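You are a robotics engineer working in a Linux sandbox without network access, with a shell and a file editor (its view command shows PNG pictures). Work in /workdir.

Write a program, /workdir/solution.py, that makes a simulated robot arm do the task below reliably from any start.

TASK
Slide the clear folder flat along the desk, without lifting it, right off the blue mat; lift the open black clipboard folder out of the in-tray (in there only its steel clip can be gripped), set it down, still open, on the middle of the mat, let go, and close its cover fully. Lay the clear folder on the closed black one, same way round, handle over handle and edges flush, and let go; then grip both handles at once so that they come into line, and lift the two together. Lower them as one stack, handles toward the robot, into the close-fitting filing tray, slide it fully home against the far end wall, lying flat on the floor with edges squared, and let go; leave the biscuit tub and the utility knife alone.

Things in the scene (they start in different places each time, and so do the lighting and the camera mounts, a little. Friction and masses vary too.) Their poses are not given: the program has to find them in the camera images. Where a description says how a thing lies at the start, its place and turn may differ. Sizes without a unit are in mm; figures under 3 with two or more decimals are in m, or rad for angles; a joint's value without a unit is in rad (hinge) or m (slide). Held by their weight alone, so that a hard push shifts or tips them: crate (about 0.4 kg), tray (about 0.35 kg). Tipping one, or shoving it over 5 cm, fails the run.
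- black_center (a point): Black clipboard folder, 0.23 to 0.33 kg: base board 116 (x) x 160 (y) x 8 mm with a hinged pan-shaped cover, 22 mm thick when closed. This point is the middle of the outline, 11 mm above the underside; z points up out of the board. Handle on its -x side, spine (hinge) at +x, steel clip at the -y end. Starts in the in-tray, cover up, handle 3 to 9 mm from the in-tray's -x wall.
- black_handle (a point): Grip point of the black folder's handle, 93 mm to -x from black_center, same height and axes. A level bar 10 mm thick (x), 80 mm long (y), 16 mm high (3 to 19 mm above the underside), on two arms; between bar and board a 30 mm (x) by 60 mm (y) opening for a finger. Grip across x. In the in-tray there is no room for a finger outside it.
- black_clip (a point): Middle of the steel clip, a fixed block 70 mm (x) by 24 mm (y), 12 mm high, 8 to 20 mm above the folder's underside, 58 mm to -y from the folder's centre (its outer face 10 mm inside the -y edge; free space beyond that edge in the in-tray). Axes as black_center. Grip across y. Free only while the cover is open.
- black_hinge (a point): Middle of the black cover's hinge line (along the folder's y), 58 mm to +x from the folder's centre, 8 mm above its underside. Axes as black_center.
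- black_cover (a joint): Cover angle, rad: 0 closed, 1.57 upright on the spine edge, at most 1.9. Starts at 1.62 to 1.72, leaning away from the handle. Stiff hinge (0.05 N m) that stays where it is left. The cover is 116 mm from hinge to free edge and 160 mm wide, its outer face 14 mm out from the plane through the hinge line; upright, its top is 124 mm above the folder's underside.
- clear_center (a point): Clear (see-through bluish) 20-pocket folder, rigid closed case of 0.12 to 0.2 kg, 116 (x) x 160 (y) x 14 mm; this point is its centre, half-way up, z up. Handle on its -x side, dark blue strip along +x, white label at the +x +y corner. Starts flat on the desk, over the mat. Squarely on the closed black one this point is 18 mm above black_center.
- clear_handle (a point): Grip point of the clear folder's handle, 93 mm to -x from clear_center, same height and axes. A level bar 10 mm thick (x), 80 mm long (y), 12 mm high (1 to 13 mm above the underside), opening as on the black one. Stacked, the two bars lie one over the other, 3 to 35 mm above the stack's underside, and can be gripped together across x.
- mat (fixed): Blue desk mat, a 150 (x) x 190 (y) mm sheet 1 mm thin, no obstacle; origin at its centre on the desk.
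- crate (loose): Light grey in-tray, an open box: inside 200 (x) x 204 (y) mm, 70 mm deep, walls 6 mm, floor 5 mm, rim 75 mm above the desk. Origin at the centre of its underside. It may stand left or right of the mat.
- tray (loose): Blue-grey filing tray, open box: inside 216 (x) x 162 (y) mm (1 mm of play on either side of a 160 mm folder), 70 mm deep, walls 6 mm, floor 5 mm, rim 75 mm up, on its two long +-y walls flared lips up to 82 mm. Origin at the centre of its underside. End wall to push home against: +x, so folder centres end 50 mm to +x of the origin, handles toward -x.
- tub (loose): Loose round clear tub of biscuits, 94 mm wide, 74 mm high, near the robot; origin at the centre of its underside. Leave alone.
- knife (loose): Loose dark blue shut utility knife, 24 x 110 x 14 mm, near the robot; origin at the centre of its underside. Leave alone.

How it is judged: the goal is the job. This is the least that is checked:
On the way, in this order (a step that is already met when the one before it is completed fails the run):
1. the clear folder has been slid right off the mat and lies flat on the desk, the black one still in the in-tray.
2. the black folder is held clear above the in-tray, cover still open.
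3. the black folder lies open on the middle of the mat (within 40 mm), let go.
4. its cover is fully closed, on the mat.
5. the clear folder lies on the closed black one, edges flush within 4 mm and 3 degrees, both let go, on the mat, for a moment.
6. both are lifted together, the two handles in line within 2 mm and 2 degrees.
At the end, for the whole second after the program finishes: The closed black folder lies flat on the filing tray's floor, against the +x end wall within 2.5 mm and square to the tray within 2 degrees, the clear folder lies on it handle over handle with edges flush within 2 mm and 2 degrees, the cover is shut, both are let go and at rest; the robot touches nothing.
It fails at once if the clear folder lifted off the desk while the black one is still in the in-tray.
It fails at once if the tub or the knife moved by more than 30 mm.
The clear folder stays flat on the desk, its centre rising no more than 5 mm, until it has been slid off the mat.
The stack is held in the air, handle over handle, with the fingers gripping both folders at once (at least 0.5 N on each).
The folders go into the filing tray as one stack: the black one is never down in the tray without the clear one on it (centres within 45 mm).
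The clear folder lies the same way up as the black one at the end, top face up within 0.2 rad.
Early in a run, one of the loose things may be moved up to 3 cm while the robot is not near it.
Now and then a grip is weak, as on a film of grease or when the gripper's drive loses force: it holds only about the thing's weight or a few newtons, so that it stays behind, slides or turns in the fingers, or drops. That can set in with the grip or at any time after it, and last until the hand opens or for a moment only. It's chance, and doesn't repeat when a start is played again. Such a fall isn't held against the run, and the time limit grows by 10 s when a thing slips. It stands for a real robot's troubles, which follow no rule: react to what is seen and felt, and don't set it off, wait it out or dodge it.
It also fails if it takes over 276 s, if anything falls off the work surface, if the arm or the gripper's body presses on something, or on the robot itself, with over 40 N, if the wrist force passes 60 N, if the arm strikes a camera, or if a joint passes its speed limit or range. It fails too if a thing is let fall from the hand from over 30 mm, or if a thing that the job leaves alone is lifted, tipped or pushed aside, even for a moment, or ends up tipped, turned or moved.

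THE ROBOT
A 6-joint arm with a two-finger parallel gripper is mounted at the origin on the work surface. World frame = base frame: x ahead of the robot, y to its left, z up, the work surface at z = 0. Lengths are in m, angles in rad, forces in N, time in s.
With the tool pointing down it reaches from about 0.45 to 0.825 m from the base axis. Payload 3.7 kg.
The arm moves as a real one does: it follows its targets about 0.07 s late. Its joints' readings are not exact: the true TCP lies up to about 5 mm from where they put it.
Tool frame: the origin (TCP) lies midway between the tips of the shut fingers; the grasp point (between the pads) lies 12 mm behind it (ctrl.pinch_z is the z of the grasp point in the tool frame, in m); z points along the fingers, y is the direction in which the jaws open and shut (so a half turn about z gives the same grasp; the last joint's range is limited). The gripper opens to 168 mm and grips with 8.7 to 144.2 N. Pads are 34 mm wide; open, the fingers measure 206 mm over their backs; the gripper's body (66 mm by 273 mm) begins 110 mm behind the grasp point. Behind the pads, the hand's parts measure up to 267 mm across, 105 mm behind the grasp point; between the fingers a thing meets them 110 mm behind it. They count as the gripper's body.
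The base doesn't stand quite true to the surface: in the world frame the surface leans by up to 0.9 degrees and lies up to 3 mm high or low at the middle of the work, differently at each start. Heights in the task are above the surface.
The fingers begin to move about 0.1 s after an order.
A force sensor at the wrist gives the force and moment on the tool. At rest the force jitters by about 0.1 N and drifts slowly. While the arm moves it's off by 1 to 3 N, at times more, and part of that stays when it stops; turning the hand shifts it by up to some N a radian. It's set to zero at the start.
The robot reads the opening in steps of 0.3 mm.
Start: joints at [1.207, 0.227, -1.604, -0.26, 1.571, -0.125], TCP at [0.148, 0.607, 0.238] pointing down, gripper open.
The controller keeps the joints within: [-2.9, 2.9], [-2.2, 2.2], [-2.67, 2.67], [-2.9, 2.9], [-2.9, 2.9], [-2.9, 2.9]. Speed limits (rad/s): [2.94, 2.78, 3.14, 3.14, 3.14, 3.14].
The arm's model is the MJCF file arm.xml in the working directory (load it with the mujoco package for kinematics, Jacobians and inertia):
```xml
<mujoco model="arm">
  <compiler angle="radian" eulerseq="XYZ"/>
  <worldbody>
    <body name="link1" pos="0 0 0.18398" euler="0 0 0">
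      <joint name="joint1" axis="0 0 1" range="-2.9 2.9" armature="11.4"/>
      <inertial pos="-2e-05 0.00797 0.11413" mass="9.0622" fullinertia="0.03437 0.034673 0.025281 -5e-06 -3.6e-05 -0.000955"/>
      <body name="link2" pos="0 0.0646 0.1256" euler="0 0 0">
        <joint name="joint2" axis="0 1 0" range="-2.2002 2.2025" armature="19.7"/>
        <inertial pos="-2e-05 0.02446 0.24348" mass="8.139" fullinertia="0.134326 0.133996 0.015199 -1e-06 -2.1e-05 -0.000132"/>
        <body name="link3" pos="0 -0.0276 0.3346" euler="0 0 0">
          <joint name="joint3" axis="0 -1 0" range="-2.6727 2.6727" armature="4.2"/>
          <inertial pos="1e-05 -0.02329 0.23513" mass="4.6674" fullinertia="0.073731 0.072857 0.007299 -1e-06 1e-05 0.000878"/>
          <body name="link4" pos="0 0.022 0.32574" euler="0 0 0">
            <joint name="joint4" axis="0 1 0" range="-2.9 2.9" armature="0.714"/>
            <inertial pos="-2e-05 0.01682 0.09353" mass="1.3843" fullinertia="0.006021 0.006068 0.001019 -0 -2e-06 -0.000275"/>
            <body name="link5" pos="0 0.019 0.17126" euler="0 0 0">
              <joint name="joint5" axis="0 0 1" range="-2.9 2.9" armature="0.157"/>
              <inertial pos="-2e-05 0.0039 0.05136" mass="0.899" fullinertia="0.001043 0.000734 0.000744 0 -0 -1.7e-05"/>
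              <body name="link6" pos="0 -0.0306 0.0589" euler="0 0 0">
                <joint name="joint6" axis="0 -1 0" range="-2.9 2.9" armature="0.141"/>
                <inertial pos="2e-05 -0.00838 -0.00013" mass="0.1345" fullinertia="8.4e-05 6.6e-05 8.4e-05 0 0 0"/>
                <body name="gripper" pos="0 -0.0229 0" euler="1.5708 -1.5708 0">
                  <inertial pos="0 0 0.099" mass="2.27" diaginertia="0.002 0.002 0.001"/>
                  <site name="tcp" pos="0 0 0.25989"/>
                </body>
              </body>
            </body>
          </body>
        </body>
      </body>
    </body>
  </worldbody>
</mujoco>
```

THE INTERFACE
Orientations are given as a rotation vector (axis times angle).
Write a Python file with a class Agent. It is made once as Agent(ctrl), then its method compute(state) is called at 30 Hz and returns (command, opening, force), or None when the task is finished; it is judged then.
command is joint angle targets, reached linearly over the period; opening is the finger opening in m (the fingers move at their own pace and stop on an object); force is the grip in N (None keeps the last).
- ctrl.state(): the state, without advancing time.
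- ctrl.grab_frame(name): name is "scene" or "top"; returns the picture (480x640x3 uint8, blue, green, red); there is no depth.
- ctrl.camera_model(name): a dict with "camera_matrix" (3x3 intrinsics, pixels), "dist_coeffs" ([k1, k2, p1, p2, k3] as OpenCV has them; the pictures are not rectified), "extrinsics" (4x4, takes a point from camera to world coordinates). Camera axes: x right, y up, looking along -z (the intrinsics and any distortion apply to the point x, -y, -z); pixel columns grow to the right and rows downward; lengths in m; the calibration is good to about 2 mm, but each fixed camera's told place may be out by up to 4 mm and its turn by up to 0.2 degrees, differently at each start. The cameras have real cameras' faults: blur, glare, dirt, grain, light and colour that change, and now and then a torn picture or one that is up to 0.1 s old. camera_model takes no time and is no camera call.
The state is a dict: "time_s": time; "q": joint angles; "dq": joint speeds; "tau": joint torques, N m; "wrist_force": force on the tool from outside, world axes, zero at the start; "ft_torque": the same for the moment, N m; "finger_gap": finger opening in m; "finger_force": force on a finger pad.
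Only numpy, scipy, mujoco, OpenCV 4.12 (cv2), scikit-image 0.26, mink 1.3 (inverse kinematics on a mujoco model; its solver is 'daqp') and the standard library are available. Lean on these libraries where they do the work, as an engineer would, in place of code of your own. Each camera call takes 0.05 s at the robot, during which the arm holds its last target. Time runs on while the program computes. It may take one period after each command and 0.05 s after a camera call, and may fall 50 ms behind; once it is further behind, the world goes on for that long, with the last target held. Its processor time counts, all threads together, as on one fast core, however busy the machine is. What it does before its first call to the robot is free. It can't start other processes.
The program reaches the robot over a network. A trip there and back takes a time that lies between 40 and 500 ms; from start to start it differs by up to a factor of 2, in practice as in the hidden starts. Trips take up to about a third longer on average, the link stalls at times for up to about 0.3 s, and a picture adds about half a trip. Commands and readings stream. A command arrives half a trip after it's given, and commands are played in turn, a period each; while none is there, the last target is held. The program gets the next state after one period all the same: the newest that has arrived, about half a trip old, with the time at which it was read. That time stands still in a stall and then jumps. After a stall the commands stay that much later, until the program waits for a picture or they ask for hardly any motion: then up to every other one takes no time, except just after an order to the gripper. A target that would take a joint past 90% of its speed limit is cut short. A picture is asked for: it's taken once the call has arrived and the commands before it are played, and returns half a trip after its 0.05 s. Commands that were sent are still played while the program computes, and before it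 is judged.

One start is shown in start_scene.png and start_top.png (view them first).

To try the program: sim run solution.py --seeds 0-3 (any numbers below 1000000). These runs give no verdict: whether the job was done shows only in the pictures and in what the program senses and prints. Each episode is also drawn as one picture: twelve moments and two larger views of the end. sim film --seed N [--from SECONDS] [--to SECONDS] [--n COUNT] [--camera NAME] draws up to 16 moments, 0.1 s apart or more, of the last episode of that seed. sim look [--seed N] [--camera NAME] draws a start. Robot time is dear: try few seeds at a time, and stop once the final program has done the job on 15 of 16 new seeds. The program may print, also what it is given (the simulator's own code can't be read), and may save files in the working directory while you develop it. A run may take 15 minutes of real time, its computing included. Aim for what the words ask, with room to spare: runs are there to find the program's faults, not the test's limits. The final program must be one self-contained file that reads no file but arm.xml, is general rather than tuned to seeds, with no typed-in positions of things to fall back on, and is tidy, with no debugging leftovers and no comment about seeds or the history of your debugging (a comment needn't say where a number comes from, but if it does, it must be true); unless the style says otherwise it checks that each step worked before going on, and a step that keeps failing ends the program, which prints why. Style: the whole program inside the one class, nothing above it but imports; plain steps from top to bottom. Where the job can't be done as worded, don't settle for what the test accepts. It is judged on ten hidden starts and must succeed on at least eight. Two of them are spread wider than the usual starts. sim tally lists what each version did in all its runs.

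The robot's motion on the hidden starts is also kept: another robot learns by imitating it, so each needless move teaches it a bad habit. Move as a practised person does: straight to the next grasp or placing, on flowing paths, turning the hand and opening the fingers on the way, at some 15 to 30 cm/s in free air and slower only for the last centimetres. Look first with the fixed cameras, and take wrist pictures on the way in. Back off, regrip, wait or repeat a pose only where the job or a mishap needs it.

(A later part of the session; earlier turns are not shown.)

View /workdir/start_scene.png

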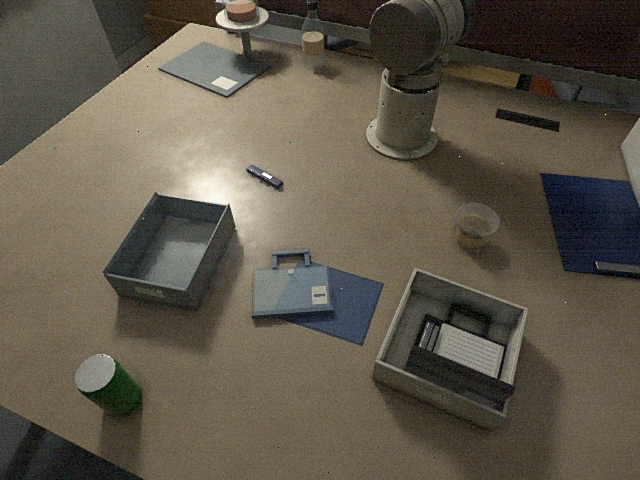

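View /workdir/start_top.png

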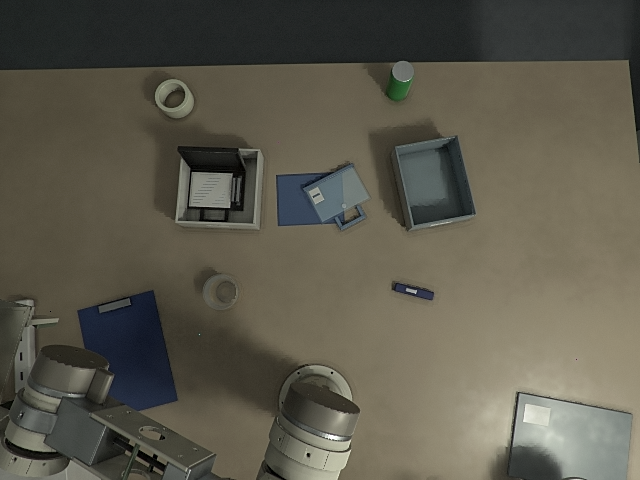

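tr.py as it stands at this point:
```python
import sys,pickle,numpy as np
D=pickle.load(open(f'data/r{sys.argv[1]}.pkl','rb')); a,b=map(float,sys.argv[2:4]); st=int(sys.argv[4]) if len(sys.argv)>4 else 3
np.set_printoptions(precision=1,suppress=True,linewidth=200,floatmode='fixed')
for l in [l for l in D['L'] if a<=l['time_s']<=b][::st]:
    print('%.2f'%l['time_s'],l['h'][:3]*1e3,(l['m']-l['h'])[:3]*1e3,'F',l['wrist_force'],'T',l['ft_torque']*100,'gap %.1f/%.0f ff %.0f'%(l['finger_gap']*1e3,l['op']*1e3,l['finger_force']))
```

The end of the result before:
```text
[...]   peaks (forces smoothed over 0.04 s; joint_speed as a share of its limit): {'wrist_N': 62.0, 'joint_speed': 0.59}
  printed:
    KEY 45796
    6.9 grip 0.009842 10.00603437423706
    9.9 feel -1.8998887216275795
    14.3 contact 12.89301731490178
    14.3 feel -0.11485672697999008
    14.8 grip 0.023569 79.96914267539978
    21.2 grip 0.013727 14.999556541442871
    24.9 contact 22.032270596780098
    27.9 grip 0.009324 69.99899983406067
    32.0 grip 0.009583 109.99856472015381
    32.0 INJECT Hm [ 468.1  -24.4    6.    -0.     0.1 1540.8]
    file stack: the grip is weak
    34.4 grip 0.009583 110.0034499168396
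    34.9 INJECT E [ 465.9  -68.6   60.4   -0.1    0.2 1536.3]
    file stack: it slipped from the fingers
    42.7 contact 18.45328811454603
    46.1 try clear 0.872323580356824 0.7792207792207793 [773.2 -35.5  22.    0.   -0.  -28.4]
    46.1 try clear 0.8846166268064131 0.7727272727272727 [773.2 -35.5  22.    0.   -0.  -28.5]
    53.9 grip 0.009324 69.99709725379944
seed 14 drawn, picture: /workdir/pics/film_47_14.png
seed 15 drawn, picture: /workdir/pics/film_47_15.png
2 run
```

```bash
cd /workdir && sim film --seed 14 --from 31.5 --to 57.3 --n 16 --camera scene; sim film --seed 15 --from 34.5 --to 54.7 --n 16 --camera scene; python tr.py 14 31.9 35 4; python tr.py 15 34.9 43.5 6; grep "fit#" last.log | tail -12
```

```text
picture: /workdir/pics/part_4_14.png
picture: /workdir/pics/part_5_15.png
31.93 [475.6  52.0  65.8] [-11.0 -43.7 -44.8] F [-0.6 -2.0 -6.8] T [-27.7  52.5  -2.8] gap 9.6/0 ff 110
32.07 [480.3  81.3  88.5] [-10.0 -53.4 -42.5] F [ 0.1 -1.4 -2.9] T [-19.9   8.0  -1.9] gap 10.1/0 ff 9
32.19 [484.6 108.7 107.8] [ -8.4 -53.4 -37.9] F [ 2.8 -1.4 -2.2] T [-35.1 -13.4 -13.0] gap 12.9/0 ff 9
32.33 [486.8 122.3 115.0] [ -6.1 -35.0 -21.3] F [ 0.9  1.3 -3.0] T [-5.4 16.4 -3.3] gap 13.7/0 ff 9
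32.46 [486.9 123.1 115.4] [ -1.5 -10.5  -3.7] F [ 0.6  3.7 -1.0] T [40.5  5.4  4.6] gap 12.2/0 ff 100
32.60 [486.9 123.1 115.4] [0.0 2.1 1.6] F [ 0.7  3.2 -2.8] T [42.9 25.0  4.3] gap 12.2/0 ff 101
32.73 [486.9 123.1 115.4] [-0.7  0.1 -0.7] F [ 0.0  0.7 -4.9] T [-3.2 30.6  0.2] gap 12.2/0 ff 101
32.87 [487.6 122.7 115.1] [-1.2 -0.7 -0.7] F [ 0.3  0.4 -4.5] T [ 0.2 30.7  0.2] gap 12.2/0 ff 101
33.00 [495.6 117.2 112.1] [-9.2  4.8  2.3] F [ 0.4  0.5 -4.4] T [ 2.5 30.9  0.1] gap 12.2/0 ff 101
33.13 [517.0 102.5 104.1] [-29.3  19.3  10.6] F [-1.4  1.3 -4.4] T [15.5 57.8  1.3] gap 12.2/0 ff 101
33.27 [545.7  82.8  93.3] [-46.5  33.2  19.8] F [-1.5  2.5 -2.8] T [30.3 61.5  3.9] gap 12.2/0 ff 101
33.39 [575.2  62.7  82.2] [-54.2  38.4  22.6] F [-1.6  1.7 -4.3] T [16.8 46.5  1.9] gap 12.2/0 ff 101
33.53 [604.6  42.5  71.1] [-53.1  36.2  19.9] F [-2.2  1.0  0.2] T [15.7  8.6  6.2] gap 11.4/0 ff 100
33.66 [634.0  22.4  60.1] [-54.5  36.9  20.4] F [-0.9  1.2  3.8] T [ 22.7 -13.4   9.5] gap 10.9/0 ff 101
33.78 [661.2   3.7  48.4] [-54.0  36.6  22.0] F [-0.5 -0.0  0.9] T [19.5 -1.9  8.6] gap 10.4/0 ff 102
33.93 [675.2  -5.8  37.9] [-34.5  23.5  20.4] F [0.6 0.6 2.2] T [ 19.3 -25.9  10.2] gap 9.8/0 ff 104
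34.06 [675.2  -5.8  37.9] [-10.0   6.2   8.7] F [ 0.8 -0.1  2.9] T [  0.7 -39.4   7.6] gap 9.6/0 ff 104
34.19 [675.2  -5.8  37.5] [-0.6 -2.7 -5.4] F [ 2.5 -1.0 -4.1] T [-11.7 -81.4   8.4] gap 9.1/0 ff 106
34.33 [675.2  -5.8  36.9] [-0.2 -1.2  0.2] F [-0.2  0.3 -1.1] T [-8.3  5.5 -7.3] gap 9.1/0 ff 107
34.47 [675.2  -5.8  36.4] [1.4 0.1 4.7] F [ 0.6  0.7 -2.6] T [ 2.6 17.5 -2.0] gap 9.1/0 ff 109
34.59 [675.2  -5.8  36.4] [0.5 0.3 2.6] F [ 0.8  0.2 -2.0] T [-0.3 -1.8 -1.4] gap 9.1/0 ff 108
34.72 [675.2  -5.8  36.4] [0.1 0.3 0.8] F [-0.3  0.2 -1.2] T [ 0.5 14.0 -1.5] gap 9.1/0 ff 107
34.86 [675.2  -5.8  35.7] [-0.0  0.4  0.8] F [-0.3  0.2 -1.0] T [-2.5 12.2 -2.2] gap 9.1/0 ff 107
35.00 [675.2  -5.8  35.7] [0.1 0.4 0.8] F [-0.4  0.3 -0.9] T [-0.5 12.8 -1.5] gap 9.1/0 ff 107
34.92 [465.5 -76.0  66.1] [ -0.8  42.7 -40.6] F [ 0.2  3.8 -6.3] T [36.3 42.0  4.9] gap 9.6/0 ff 110
35.12 [ 463.3 -119.5   99.5] [  3.1  48.1 -34.9] F [ 1.4  0.5 -2.2] T [  1.1 -33.8   1.0] gap 12.9/0 ff 9
35.32 [ 462.3 -139.6  111.9] [  2.0  23.0 -13.0] F [-2.4 -4.7 -1.1] T [-45.1  39.4   2.5] gap 13.7/0 ff 9
35.51 [ 462.3 -139.6  111.9] [-0.1  4.3 -2.1] F [-0.7 -0.6 -3.6] T [-12.5  24.9   1.0] gap 13.7/0 ff 9
35.72 [ 462.3 -139.6  111.9] [ 0.2 -0.8  0.6] F [-0.3 -0.4 -2.6] T [-8.2 18.1 -2.4] gap 13.7/0 ff 9
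35.92 [ 468.5 -136.6  112.6] [-5.9 -2.8 -0.5] F [-0.5 -0.2 -2.3] T [-9.6 17.1 -2.8] gap 13.7/0 ff 9
36.12 [ 504.4 -119.4  116.4] [-37.4 -17.8  -3.9] F [-3.3 -0.5 -2.8] T [-21.4  61.4  -2.2] gap 13.7/0 ff 9
36.31 [554.1 -95.7 119.9] [-53.7 -26.5  -2.9] F [-0.6 -1.2 -1.5] T [-10.6  10.3   0.3] gap 13.5/0 ff 9
36.52 [599.9 -73.7 105.5] [-49.3 -22.9  14.3] F [-3.5 -0.9 -0.2] T [-13.0  43.8  -2.1] gap 12.9/0 ff 9
36.72 [642.4 -53.4  75.9] [-44.6 -21.2  33.6] F [-0.2  0.2  3.1] T [-4.8 16.7 -2.5] gap 12.7/0 ff 10
36.92 [678.5 -36.1  45.4] [-39.8 -17.8  32.2] F [-1.0 -0.7 -0.1] T [-7.1 15.0 -2.4] gap 11.9/0 ff 11
37.11 [685.0 -33.0  35.9] [-10.4  -3.0  11.0] F [0.6 1.4 0.2] T [  3.7 -16.5  -1.4] gap 10.6/0 ff 10
37.32 [685.0 -33.0  35.1] [-2.9  2.7 -6.0] F [-2.1  0.8 -3.4] T [10.9 25.0  5.9] gap 9.8/0 ff 9
37.52 [685.0 -33.0  34.7] [2.0 0.0 4.9] F [-0.5  0.4 -1.2] T [ 3.6 13.9  3.1] gap 10.4/0 ff 9
37.72 [685.0 -33.0  34.7] [ 0.5 -0.1  1.2] F [ 0.1  0.2 -1.3] T [1.5 2.9 2.3] gap 10.1/0 ff 9
37.91 [685.0 -33.0  34.3] [ 0.2 -0.1  0.8] F [ 0.1  0.2 -0.9] T [2.8 1.0 2.2] gap 10.1/0 ff 9
38.11 [685.0 -33.0  33.7] [ 0.1 -0.1  0.8] F [-0.3  0.1 -0.8] T [3.0 9.8 2.5] gap 10.1/0 ff 9
38.31 [685.0 -33.0  33.1] [ 0.0 -0.1  0.8] F [-0.7  0.2 -0.6] T [ 3.6 18.5  2.8] gap 10.1/0 ff 9
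38.51 [685.0 -33.0  32.3] [-0.0 -0.1  0.8] F [-0.7  0.2 -0.6] T [ 2.4 16.8  2.2] gap 10.1/0 ff 9
38.71 [685.0 -33.0  31.6] [-0.0 -0.2  0.8] F [-0.8  0.1 -0.5] T [ 3.0 12.6  2.4] gap 10.1/0 ff 9
38.91 [685.0 -33.0  31.0] [ 0.1 -0.2  0.8] F [-0.6  0.4 -0.6] T [ 1.1 12.2  1.5] gap 10.1/0 ff 9
39.12 [685.0 -33.0  30.2] [-0.0 -0.2  0.8] F [-0.5  0.2 -0.5] T [ 1.6 12.9  1.5] gap 10.1/0 ff 9
39.32 [685.0 -33.0  29.4] [-0.0 -0.1  0.8] F [-0.5  0.2 -0.8] T [-2.7  9.0  1.8] gap 9.8/0 ff 9
39.51 [685.0 -33.0  28.8] [ 0.1 -0.1  0.8] F [-0.6  0.0 -0.2] T [-1.1 12.5 -0.0] gap 9.8/0 ff 9
39.72 [685.0 -33.0  28.1] [-0.0 -0.0  0.8] F [-0.8  0.1 -0.3] T [-1.2 12.8 -0.2] gap 9.8/0 ff 9
39.91 [685.0 -33.0  27.3] [-0.0 -0.0  0.8] F [-1.0  0.2 -0.5] T [-1.9  9.1  0.0] gap 9.8/0 ff 9
40.12 [685.0 -33.0  26.7] [ 0.1 -0.0  0.8] F [-0.7  0.1 -0.1] T [-0.5 11.8  0.0] gap 9.8/0 ff 9
40.31 [685.0 -33.0  25.9] [-0.0 -0.0  0.8] F [-0.9  0.1 -0.3] T [-0.9 13.1  0.2] gap 9.8/0 ff 9
40.52 [685.0 -33.0  25.1] [-0.0 -0.0  0.8] F [-0.8  0.0 -0.4] T [-0.9 10.8  0.3] gap 9.8/0 ff 9
40.72 [685.0 -33.0  24.5] [ 0.0 -0.0  0.8] F [-0.8  0.1 -0.2] T [-1.5 12.0 -0.3] gap 9.6/0 ff 9
40.92 [685.0 -33.0  23.7] [-0.0  0.0  0.8] F [-0.6 -0.1 -0.2] T [-1.0 13.4 -0.7] gap 9.6/0 ff 9
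41.16 [685.0 -33.0  22.8] [-0.1 -0.0  0.8] F [-0.7  0.0 -0.3] T [-1.6 10.9 -0.3] gap 9.6/0 ff 9
41.37 [685.0 -33.0  22.3] [ 0.0 -0.0  0.8] F [-0.5  0.1 -0.2] T [-1.8 10.0 -0.5] gap 9.6/0 ff 9
41.58 [685.0 -33.0  21.5] [-0.0 -0.0  0.8] F [-0.9 -0.0 -0.0] T [-1.9 13.3 -0.1] gap 9.6/0 ff 9
41.77 [685.0 -33.0  20.8] [-0.0 -0.0  0.8] F [-0.7  0.0 -0.2] T [-1.4 14.0 -0.7] gap 9.6/0 ff 9
41.97 [685.0 -33.0  20.1] [ 0.0 -0.0  0.8] F [-0.9  0.1  0.0] T [-1.4 13.5 -0.4] gap 9.6/0 ff 9
42.17 [685.0 -33.0  19.3] [-0.0 -0.1  0.8] F [-1.0 -0.0 -0.2] T [-0.9 14.8  0.5] gap 9.6/0 ff 9
42.38 [685.0 -33.0  18.6] [-0.0 -0.1  0.8] F [-0.9  0.1 -0.2] T [-1.0 13.9 -0.3] gap 9.6/0 ff 9
42.57 [685.0 -33.0  17.8] [-0.0 -0.0  0.8] F [-0.9  0.1 -0.2] T [-2.2 14.5  0.1] gap 9.3/0 ff 9
42.76 [685.0 -33.0  18.5] [ 0.4 -0.0 -0.1] F [-2.4  0.1  6.1] T [ 2.3 60.1 -0.2] gap 9.6/22 ff 11
42.97 [685.0 -33.0  19.2] [ 0.4 -0.0 -0.8] F [-2.8  0.3  8.1] T [ 8.6 69.7  2.2] gap 7.3/22 ff 112
43.17 [685.0 -33.0  29.1] [ -0.0   0.0 -11.1] F [-0.6 -0.1  0.8] T [-4.3 15.9 -1.2] gap 21.2/22 ff 1
43.38 [685.0 -33.0  44.5] [ -1.7   0.4 -20.4] F [-0.8 -0.6 -1.2] T [-0.6  2.3  1.0] gap 22.0/22 ff 0
    9.9 fit#5 clear 0.79 [ -0.1  -0.1 -11. ] crate 0.95 [ 0.4  0.8 -6.2] black 0.82 [-0.7  0.   5.2] tray 0.90 [-0.6 -0.1 -0.5] dhand [-0. -0.  0.] cover 1.644
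    18.3 fit#7 black 0.62 [ 0.3 -0.3 -0.1] clear 0.68 [-0.5  0.4  3.3] dhand [-0. -0.  0.] cover 1.638
    25.5 fit#9 black 0.90 [-2.1 -1.1 -2. ] dhand [ 0.  0. -0.] cover -0.014
    30.5 fit#11 clear 0.87 [-0.4 -0.1  4.5] tray 0.90 [-1.3  0.   9. ] dhand [-0. -0. -0.] cover -0.014
    33.3 fit#13 clear 0.91 [-0.3 -0.8  3.8] dhand [0. 0. 0.] cover -0.014
    46.1 fit#15 crate 0.89 [0.4 0.9 1.8] tray 0.89 [-1.6  0.1  9.2] dhand [ 0.  -0.  -0.1] cover -0.014
    46.1 fit#16 clear 0.82 [ -0.9  -0.3 -16.1] dhand [0. 0. 0.] cover -0.014
    46.1 fit#17 clear 0.83 [-0.   0.   0.3] dhand [ 0. -0.  0.] cover -0.014
    46.1 fit#18 clear 0.78 [ 0.2  0.2 -1.7] dhand [-0.2  0.  -0. ] cover -0.014
    46.1 fit#19 clear 0.84 [-1.  -0.2 -8.8] dhand [0. 0. 0.] cover -0.014
    46.1 fit#20 clear 0.83 [-0.   0.   0.2] dhand [ 0. -0.  0.] cover -0.014
    46.1 fit#21 clear 0.77 [ 0.2  0.2 -1.8] dhand [-0.2  0.  -0. ] cover -0.014
```

View /workdir/pics/part_4_14.png

```bash
cd /workdir && python - <<'E'
import cv2,pickle,numpy as np
o=[]
for s in (14,15):
    D=pickle.load(open(f'data/r{s}.pkl','rb')); f=D['F'][-1]; n=len(f['uv'])//2; row=[]
    for i,c in enumerate(('top','scene')):
        cam=D['cams'][c]; im=cv2.undistort(f['raw'][c],cam['camera_matrix'],cam['dist_coeffs']); im=(255*(im/255)**.7).astype(np.uint8)
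        cc=f['uv'][i*n:i*n+n].mean(0).astype(int).clip([110,80],[530,400]); row.append(cv2.resize(im[cc[1]-80:cc[1]+80,cc[0]-110:cc[0]+110],None,fx=3,fy=3,interpolation=cv2.INTER_CUBIC))
    o.append(np.hstack(row))
cv2.imwrite('z.png',np.vstack(o))
E
```

View /workdir/z.png

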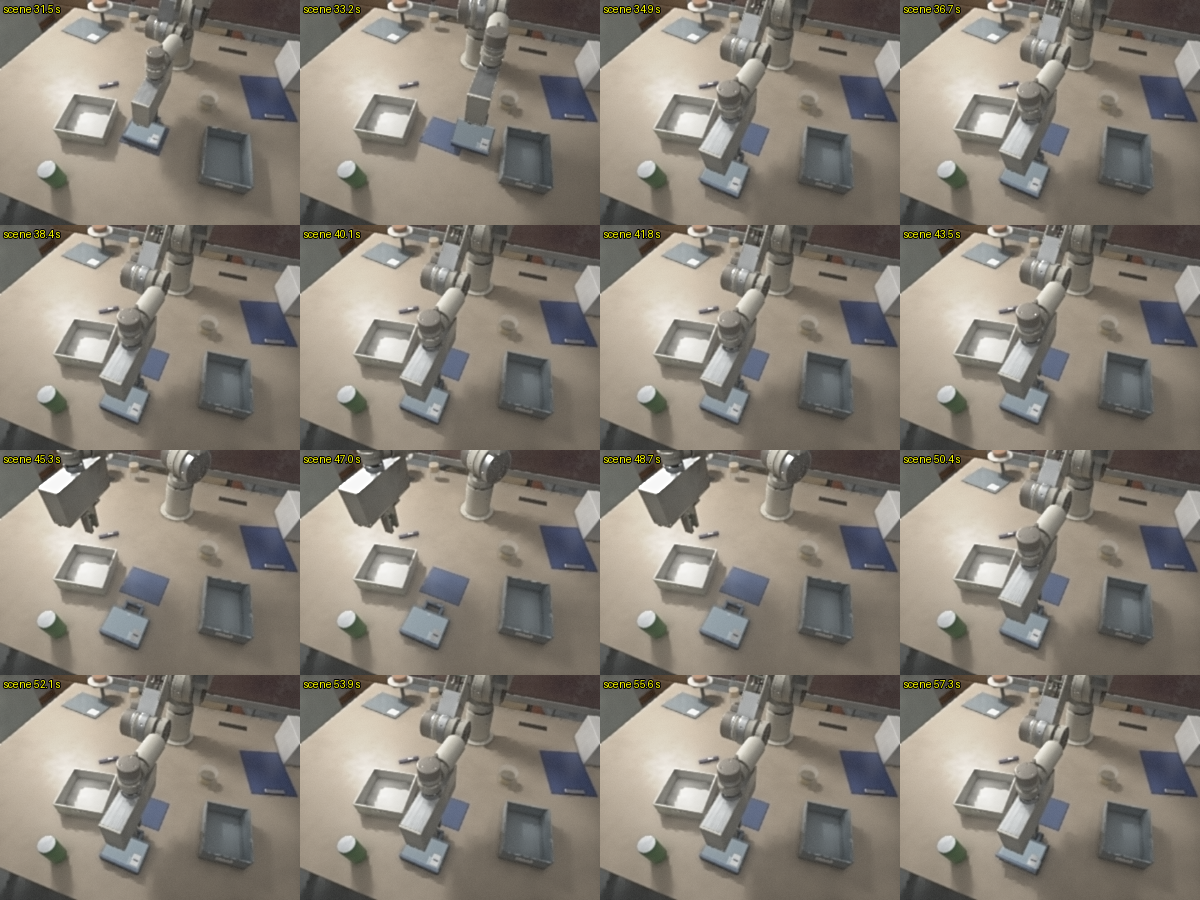

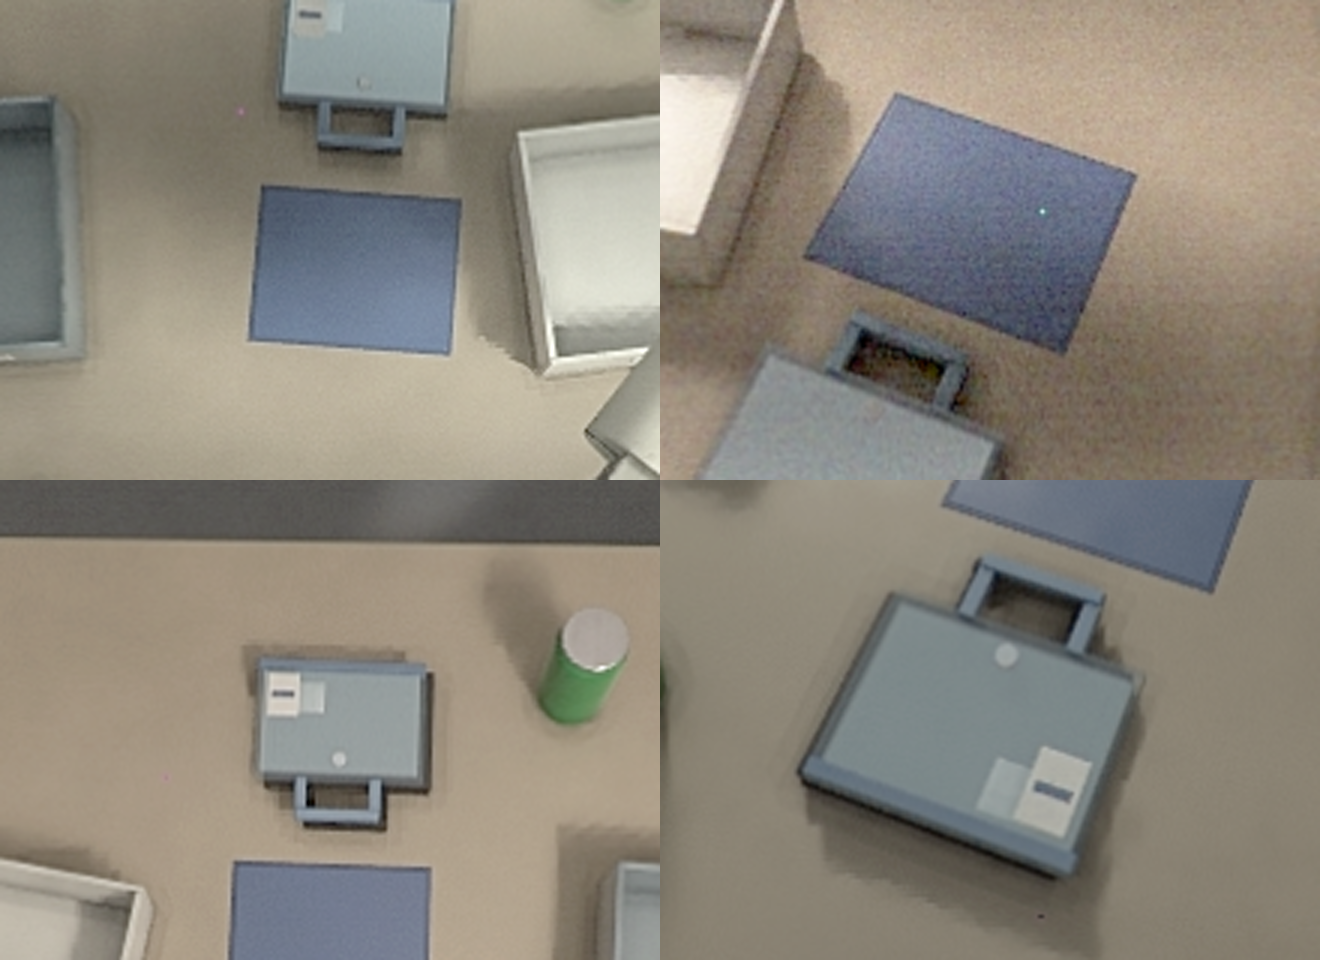

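```bash
cd /workdir && python - <<'E'
import pickle,numpy as np
np.set_printoptions(precision=2,suppress=True)
for s in range(16):
    try: D=pickle.load(open(f'data/r{s}.pkl','rb'))
    except: continue
    L=D['L']; out=[]
    for i in range(1,len(L)):
        if L[i]['frc']==110 and L[i]['op']==0 and L[i-1]['op']>0: t0=L[i+2]
        if L[i]['frc']==110 and L[i]['op']==0 and L[i]['time_s']-L[i-1]['time_s']>.4 and L[i]['h'][2]>.09:
            l=L[i]; out.append((t0['wrist_force'][2]-l['wrist_force'][2], np.linalg.norm((l['ft_torque']-t0['ft_torque'])[:2])/.09))
    print(s,np.array(out))
E
```

```text
0 [[4.81 4.72]]
1 [[4.55 4.63]]
2 [[4.22 4.15]]
3 [[3.77 4.36]]
4 [[3.84 3.99]]
5 [[3.91 4.23]]
6 [[4.36 4.37]]
7 []
8 [[4.01 4.28]]
9 [[3.29 3.9 ]]
10 [[3.96 4.08]]
11 [[3.66 4.07]]
12 []
13 [[3.65 3.82]]
14 []
15 []
```

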